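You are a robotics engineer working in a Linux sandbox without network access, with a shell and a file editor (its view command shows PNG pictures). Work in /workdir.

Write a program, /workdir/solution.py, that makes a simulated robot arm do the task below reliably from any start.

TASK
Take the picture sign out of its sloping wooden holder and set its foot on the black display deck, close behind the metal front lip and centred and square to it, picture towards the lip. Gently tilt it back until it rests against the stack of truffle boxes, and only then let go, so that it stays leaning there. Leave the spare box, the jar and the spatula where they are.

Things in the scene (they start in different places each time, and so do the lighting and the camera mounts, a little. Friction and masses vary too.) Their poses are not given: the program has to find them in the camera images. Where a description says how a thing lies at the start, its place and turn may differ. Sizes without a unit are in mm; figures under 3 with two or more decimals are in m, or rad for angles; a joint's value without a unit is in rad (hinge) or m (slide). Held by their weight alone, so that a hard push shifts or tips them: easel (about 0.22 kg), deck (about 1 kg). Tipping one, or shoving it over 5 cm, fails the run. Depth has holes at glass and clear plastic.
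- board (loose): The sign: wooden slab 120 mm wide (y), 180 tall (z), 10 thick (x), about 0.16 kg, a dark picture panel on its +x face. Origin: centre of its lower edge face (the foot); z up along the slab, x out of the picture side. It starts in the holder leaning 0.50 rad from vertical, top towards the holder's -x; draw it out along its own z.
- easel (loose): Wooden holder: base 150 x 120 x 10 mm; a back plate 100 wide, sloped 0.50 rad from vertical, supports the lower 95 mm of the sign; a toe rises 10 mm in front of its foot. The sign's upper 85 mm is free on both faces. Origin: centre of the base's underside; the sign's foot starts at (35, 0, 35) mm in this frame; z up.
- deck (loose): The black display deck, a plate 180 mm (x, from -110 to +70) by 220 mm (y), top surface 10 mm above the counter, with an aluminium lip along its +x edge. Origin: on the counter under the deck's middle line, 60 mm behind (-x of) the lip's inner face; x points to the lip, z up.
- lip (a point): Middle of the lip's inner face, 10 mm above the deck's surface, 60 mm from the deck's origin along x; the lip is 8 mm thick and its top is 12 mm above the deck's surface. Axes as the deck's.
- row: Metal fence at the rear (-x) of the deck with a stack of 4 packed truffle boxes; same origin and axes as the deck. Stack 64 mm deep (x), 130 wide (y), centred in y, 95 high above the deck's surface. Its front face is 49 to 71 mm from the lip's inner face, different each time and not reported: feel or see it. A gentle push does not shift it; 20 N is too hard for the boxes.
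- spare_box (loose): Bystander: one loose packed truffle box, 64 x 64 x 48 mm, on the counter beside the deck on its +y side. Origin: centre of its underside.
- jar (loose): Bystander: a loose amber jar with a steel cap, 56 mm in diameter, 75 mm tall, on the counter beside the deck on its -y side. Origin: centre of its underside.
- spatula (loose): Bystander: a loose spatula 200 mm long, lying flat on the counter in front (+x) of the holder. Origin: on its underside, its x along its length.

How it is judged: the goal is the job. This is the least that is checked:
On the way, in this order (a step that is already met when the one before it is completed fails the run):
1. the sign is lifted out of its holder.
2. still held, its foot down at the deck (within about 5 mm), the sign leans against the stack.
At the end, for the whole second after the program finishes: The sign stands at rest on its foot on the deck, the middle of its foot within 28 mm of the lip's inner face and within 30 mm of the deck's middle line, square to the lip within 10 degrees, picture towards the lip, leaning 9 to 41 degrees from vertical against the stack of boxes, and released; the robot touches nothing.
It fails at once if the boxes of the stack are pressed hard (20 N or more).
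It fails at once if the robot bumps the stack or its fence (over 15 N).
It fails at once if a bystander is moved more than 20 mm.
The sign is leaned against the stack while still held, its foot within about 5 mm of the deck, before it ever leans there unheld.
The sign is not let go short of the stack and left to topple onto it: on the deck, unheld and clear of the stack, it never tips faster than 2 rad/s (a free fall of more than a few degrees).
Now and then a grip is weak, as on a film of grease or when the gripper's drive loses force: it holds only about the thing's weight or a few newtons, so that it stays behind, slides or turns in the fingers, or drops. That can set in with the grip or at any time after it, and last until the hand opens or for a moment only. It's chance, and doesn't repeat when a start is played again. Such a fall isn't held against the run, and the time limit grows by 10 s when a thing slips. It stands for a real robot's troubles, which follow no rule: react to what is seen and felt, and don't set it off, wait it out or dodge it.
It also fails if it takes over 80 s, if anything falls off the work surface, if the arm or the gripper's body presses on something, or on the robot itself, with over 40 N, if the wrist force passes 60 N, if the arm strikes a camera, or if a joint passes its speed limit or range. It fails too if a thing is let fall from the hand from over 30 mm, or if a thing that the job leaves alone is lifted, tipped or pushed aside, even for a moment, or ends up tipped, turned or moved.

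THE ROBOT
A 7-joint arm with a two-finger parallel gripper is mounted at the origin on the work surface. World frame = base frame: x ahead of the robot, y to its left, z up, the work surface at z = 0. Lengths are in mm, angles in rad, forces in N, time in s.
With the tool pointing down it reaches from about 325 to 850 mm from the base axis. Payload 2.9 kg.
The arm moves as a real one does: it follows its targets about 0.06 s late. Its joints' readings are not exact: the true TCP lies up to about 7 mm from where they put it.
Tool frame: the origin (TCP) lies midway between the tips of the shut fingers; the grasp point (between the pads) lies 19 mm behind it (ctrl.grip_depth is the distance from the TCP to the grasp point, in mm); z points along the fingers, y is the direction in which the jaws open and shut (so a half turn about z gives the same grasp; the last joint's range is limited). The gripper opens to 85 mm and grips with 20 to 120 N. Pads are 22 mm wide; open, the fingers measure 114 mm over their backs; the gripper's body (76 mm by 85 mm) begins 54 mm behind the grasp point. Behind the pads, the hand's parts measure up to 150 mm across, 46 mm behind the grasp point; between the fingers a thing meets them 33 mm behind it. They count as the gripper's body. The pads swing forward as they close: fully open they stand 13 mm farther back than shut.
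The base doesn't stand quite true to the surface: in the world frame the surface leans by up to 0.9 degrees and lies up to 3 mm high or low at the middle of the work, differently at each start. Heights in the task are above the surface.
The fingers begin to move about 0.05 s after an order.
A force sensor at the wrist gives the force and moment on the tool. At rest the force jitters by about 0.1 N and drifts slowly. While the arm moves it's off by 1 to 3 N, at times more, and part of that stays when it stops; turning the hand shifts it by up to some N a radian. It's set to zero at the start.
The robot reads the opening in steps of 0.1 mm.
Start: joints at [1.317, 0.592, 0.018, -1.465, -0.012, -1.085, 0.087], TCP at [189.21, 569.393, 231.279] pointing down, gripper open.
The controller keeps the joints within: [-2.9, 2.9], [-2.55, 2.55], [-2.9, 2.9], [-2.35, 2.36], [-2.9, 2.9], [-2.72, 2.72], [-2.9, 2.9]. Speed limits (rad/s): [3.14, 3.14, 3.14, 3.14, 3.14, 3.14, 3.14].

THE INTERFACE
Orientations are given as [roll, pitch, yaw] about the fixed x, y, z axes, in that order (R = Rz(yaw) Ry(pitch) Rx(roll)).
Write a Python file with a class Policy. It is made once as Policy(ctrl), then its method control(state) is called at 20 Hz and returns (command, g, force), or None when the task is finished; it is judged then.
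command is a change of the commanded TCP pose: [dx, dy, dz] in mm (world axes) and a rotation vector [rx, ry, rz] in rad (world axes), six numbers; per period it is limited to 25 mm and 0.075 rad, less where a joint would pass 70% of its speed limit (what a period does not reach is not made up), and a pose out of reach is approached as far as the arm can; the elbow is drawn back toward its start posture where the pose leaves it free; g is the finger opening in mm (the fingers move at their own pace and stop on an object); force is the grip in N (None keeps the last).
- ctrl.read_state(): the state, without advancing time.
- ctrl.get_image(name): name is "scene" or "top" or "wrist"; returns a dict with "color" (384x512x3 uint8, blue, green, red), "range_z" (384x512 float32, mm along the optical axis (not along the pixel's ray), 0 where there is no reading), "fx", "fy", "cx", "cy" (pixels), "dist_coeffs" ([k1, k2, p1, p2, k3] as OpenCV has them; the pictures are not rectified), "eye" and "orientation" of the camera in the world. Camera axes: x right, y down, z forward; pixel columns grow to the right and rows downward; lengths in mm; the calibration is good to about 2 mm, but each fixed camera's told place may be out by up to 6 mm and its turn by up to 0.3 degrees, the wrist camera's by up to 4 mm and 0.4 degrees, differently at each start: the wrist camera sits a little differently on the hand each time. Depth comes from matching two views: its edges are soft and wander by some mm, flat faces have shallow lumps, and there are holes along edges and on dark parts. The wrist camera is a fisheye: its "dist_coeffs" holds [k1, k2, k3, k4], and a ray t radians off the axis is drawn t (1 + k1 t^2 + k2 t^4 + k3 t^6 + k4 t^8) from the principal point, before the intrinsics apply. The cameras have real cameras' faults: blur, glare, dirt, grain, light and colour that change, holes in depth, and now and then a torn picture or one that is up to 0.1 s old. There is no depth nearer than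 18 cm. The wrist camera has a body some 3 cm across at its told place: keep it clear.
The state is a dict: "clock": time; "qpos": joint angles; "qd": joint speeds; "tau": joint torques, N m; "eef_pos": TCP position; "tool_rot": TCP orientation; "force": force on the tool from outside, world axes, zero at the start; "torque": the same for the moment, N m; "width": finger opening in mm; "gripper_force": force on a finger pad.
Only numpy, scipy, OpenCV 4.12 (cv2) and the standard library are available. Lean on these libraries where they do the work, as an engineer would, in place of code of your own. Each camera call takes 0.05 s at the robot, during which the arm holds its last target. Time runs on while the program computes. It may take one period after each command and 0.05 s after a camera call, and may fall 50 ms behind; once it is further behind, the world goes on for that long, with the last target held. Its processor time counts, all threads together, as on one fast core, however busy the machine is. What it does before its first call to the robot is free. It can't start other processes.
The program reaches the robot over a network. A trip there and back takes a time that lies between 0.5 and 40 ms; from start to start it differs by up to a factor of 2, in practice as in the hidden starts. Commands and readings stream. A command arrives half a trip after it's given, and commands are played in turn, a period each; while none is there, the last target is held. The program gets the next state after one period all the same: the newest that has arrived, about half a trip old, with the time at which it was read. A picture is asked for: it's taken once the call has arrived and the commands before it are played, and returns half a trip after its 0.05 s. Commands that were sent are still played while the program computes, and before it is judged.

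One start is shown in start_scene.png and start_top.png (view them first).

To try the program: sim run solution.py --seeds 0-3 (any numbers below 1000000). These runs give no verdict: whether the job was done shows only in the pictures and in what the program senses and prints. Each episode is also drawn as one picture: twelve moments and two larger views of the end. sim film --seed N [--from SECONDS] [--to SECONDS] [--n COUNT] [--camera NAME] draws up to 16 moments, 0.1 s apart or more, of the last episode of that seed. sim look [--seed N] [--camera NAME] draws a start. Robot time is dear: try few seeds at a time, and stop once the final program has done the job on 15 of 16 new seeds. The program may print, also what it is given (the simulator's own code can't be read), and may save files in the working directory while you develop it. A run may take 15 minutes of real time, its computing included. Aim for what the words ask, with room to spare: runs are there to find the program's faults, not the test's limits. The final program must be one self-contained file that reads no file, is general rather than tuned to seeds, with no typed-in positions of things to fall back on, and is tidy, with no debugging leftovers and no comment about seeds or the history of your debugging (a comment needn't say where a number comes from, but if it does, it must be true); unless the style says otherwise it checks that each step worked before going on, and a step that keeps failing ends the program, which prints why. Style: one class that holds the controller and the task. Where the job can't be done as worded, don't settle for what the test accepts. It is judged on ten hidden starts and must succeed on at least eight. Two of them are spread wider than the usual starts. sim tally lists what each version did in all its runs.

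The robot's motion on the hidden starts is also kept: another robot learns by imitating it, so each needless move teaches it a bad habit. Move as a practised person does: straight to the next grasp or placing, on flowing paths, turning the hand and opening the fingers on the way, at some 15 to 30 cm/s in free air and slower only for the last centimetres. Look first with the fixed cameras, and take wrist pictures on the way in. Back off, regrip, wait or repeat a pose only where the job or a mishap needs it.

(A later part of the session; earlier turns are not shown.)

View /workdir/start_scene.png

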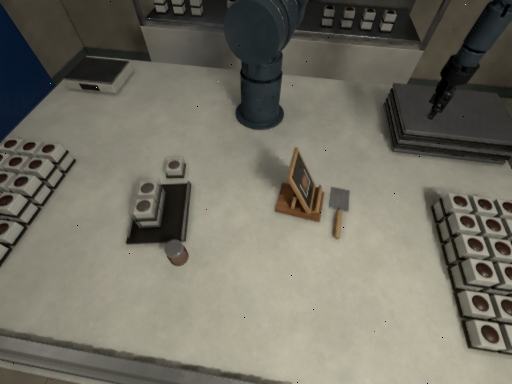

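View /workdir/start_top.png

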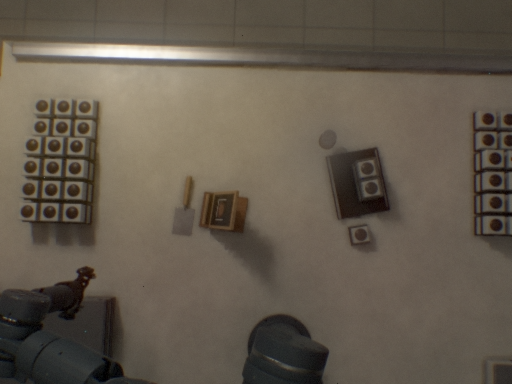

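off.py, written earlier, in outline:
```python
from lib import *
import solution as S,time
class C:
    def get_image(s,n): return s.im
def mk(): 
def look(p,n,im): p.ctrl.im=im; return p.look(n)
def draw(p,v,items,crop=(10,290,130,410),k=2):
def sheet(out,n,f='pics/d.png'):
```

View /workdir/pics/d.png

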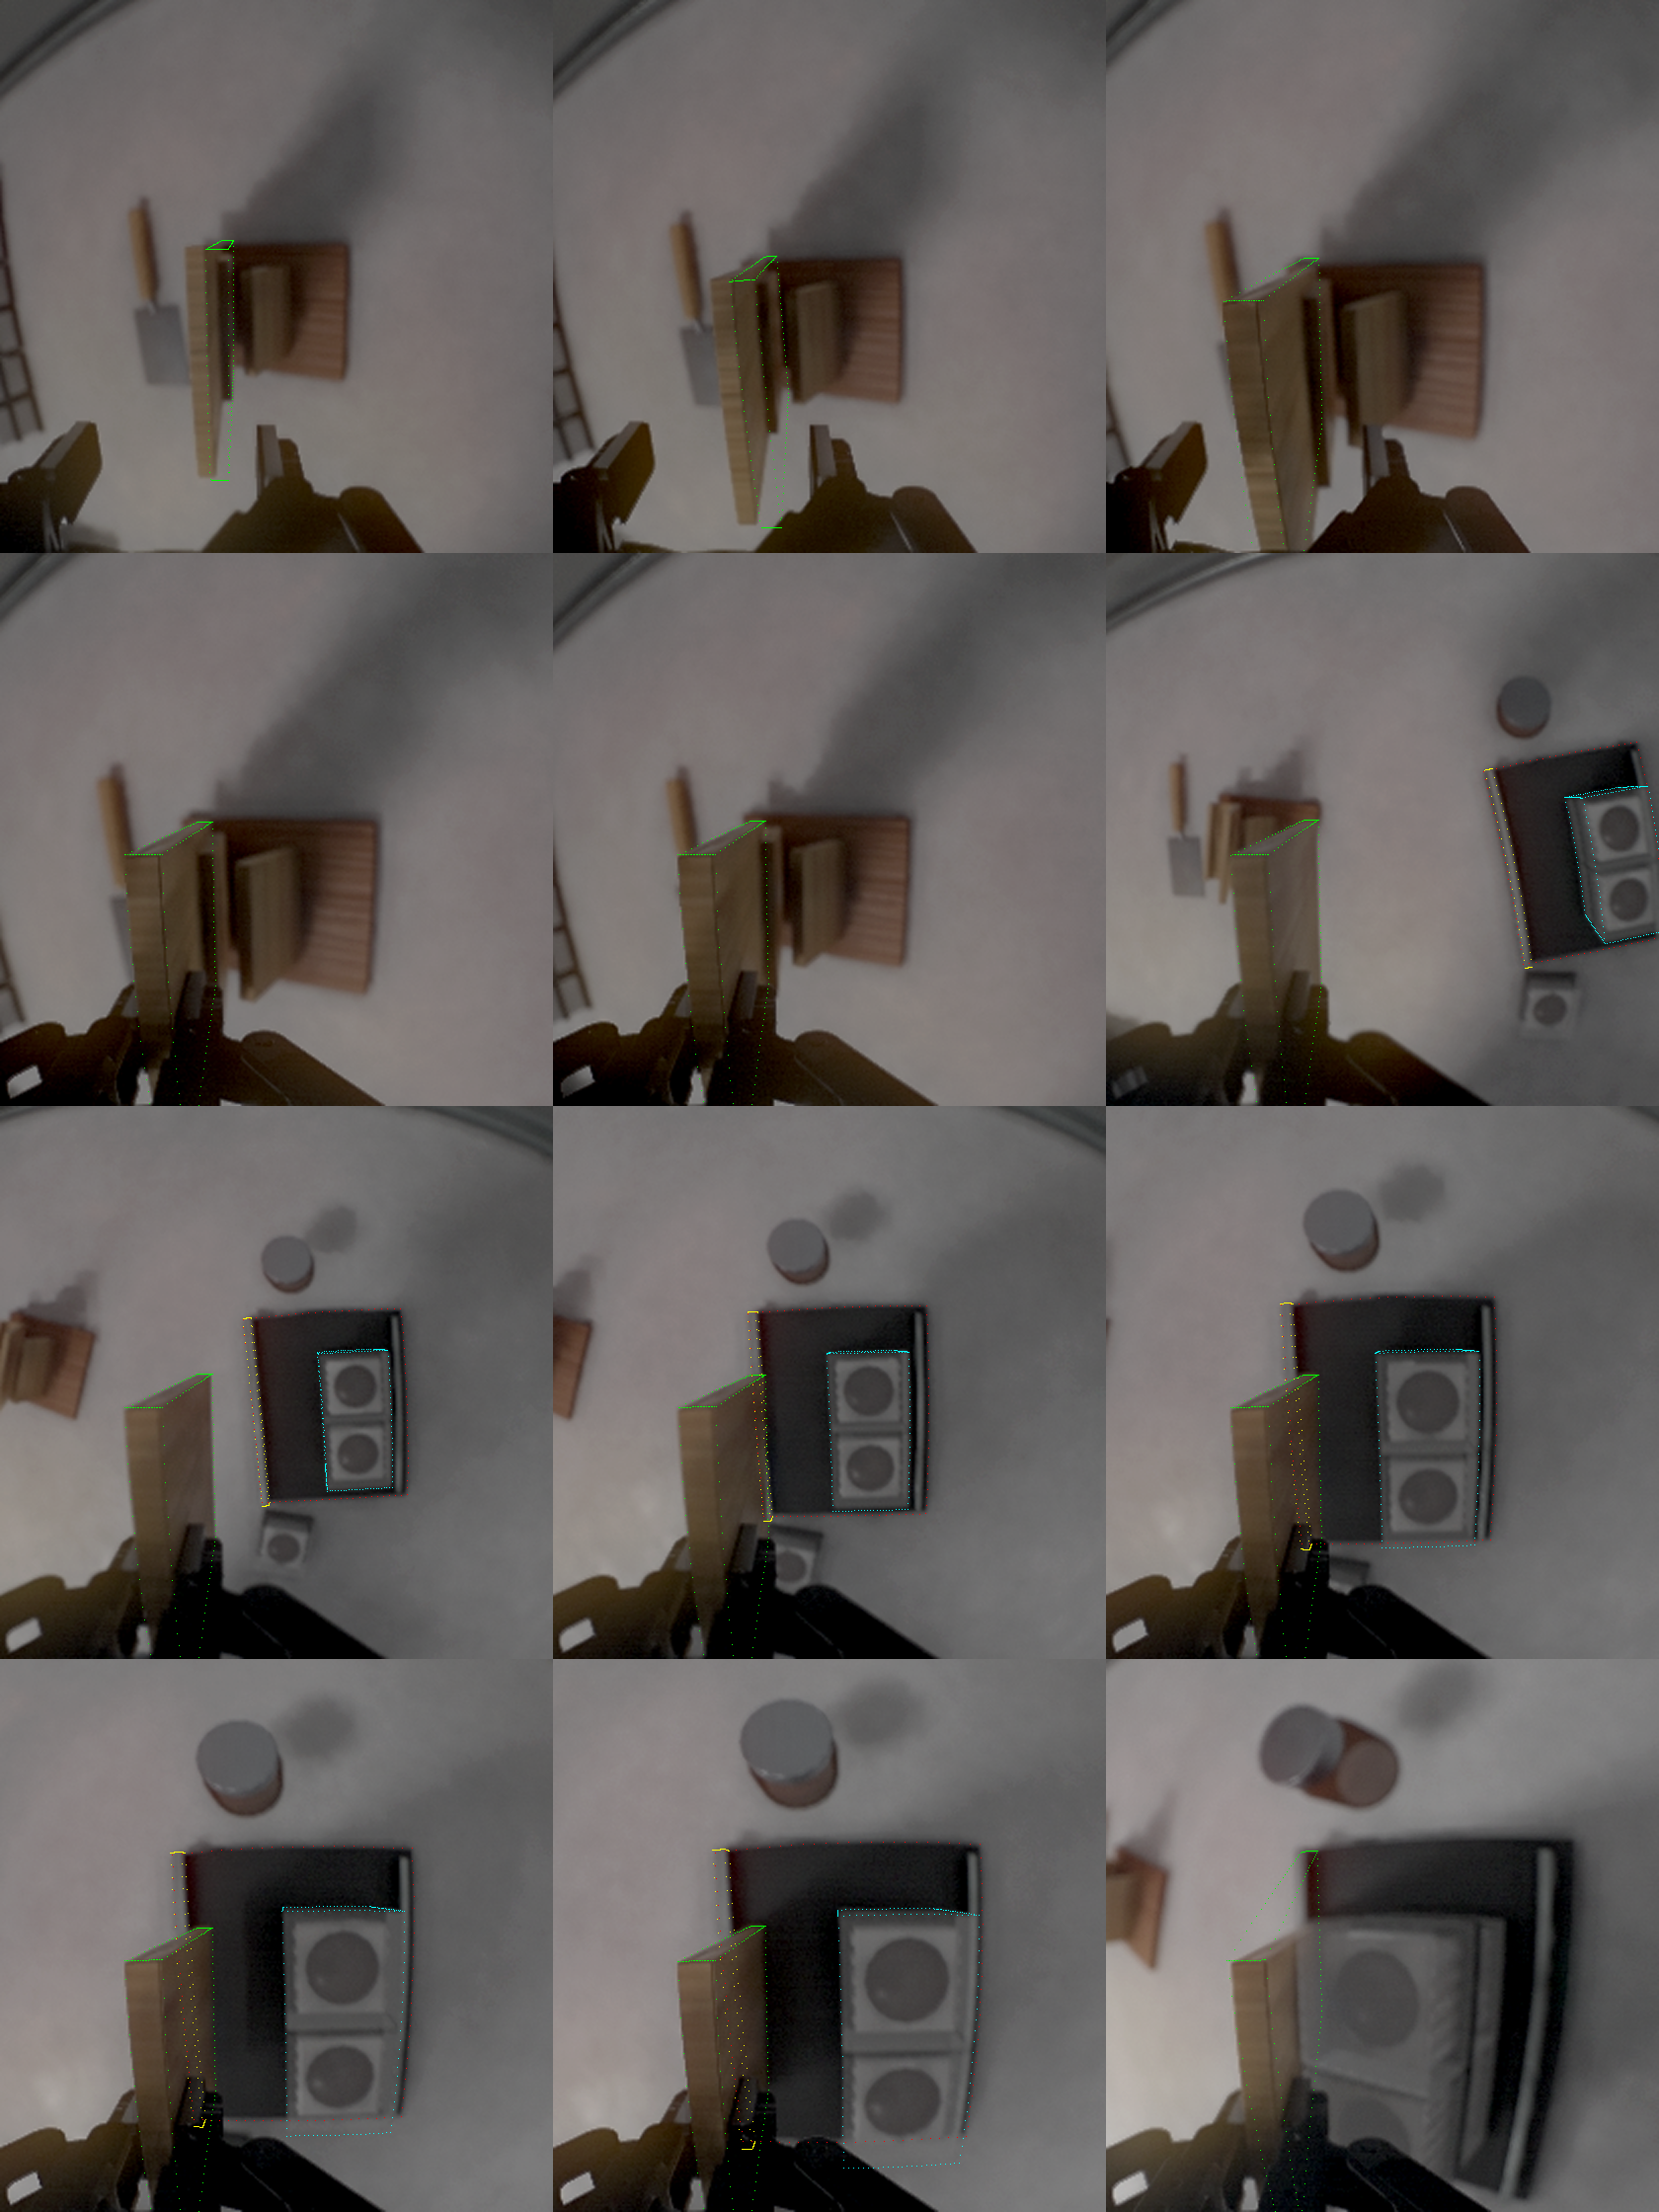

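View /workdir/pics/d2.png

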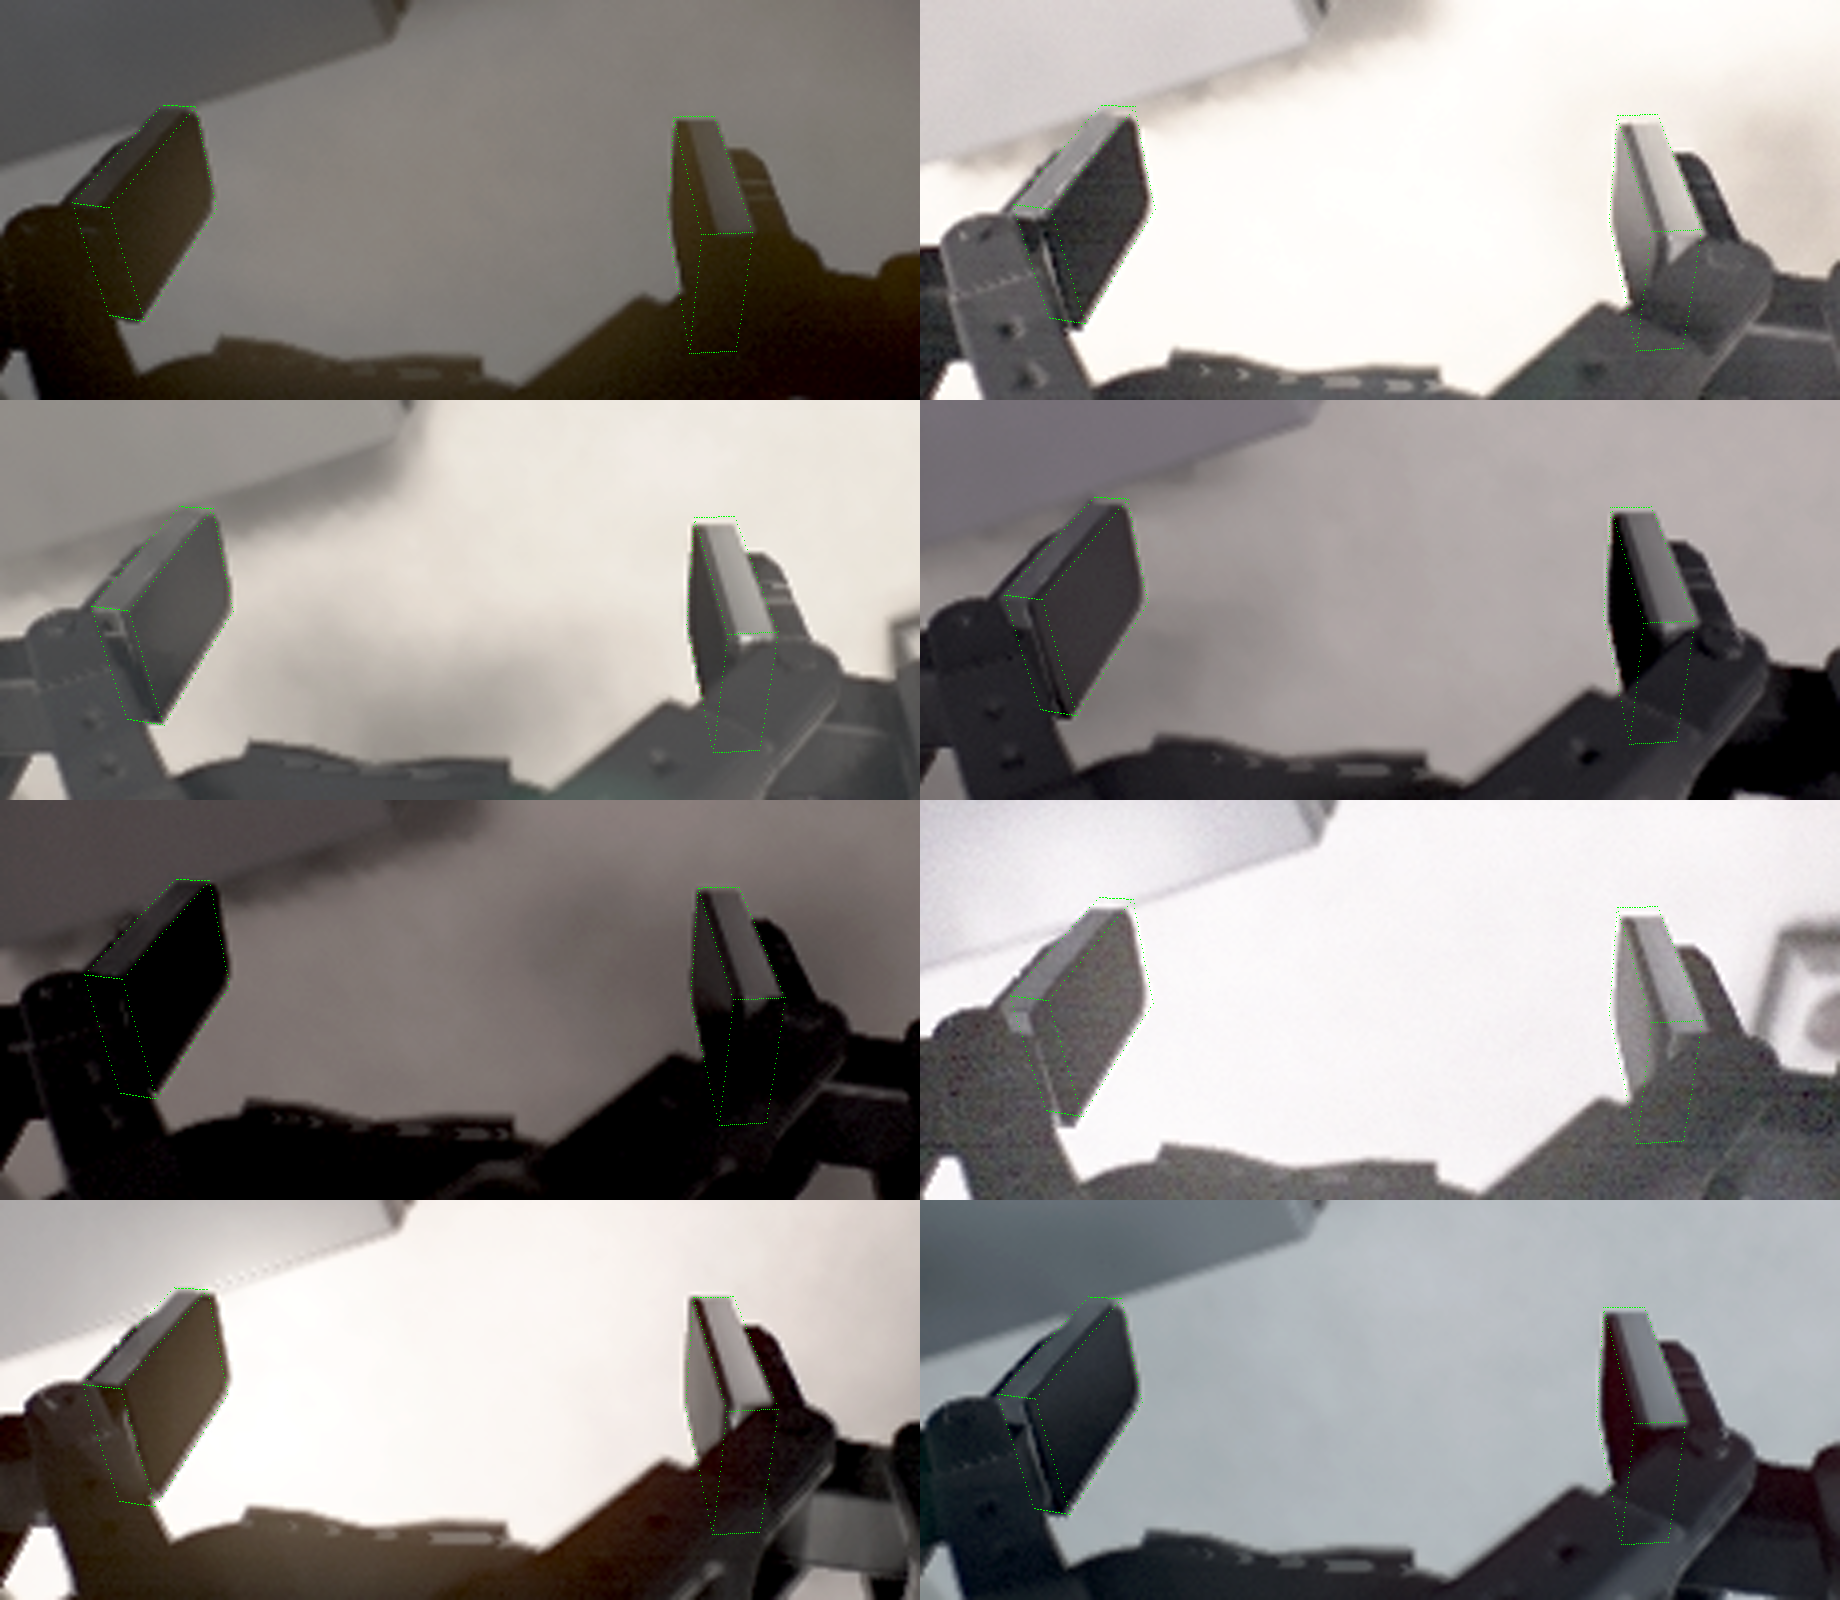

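```bash
cd /workdir; cat > v6.py <<'E'
from off import *
D=load();log,pics,info=pickle.load(open(sorted(glob.glob('data/ex_*.pkl'))[2],'rb'))
p=mk();sg,dk=start(p,D[0],D[0]['state']);out=[]
for tag,n,im,st,q in pics:
    if n!='wrist':continue
    v=look(p,n,im)
    if tag in('app0.84','pre','open'):
        z=im['range_z'][100:300,180:280]; c=cv2.applyColorMap(np.clip((z-180)/250*255,0,255).astype('u1'),cv2.COLORMAP_TURBO);c[z==0]=0
        out.append(cv2.resize(c,(500,1000),interpolation=0))
    if tag in('carry0.60',):
        h=p.hand_in(v);print(h,q,p.hand_from_camera)
        out.append(draw(p,v,[(p.shifted(h,[0,0,-141]),S.SIGN,(0,255,0))],(130,230,190,240),10))
    if tag in('pre','carry0.60'):
        c=np.clip(v['tones'][100:300,180:280,1]*200+30,0,255).astype('u1');out.append(cv2.resize(np.dstack([c]*3),(500,1000),interpolation=0))
sheet(out,3)
for k in (0,1,2):
  log,pics,info=pickle.load(open(sorted(glob.glob('data/ex_*.pkl'))[k],'rb'))
  for tag,n,im,st,q in pics:
    if n=='wrist' and tag[:3] in('app','pre'):
        v=look(p,n,im);print(k,tag,p.find_sign([v],v['plane']))
E
python3 v6.py
```

View /workdir/pics/d.png

```text
[563.938 247.042  35.644   1.388  -0.501   0.016] [ 545.331 -155.553   -0.375    1.806   -0.006    0.012] [ 3.501 -1.914 -0.575] 0.434
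[ 542.534 -109.935  353.113    1.724   -0.163    0.003] [ 542.447 -116.704  346.672    1.731    0.151] [-22.081  30.485 156.396   3.142   0.      2.849]
0 app0.40 None
0 app0.54 None
0 app0.70 None
0 app0.84 None
0 pre None
1 app0.40 None
1 app0.54 None
1 app0.70 None
1 app0.84 None
1 pre None
2 app0.40 [557.005 256.441  36.693   1.452  -0.502   0.009]
2 app0.54 [556.23  253.962  36.849   1.45   -0.5     0.008]
2 app0.70 [550.158 249.215  36.106   1.468  -0.498   0.007]
2 app0.84 [567.667 239.968  35.509   1.478  -0.497   0.007]
2 pre None
```

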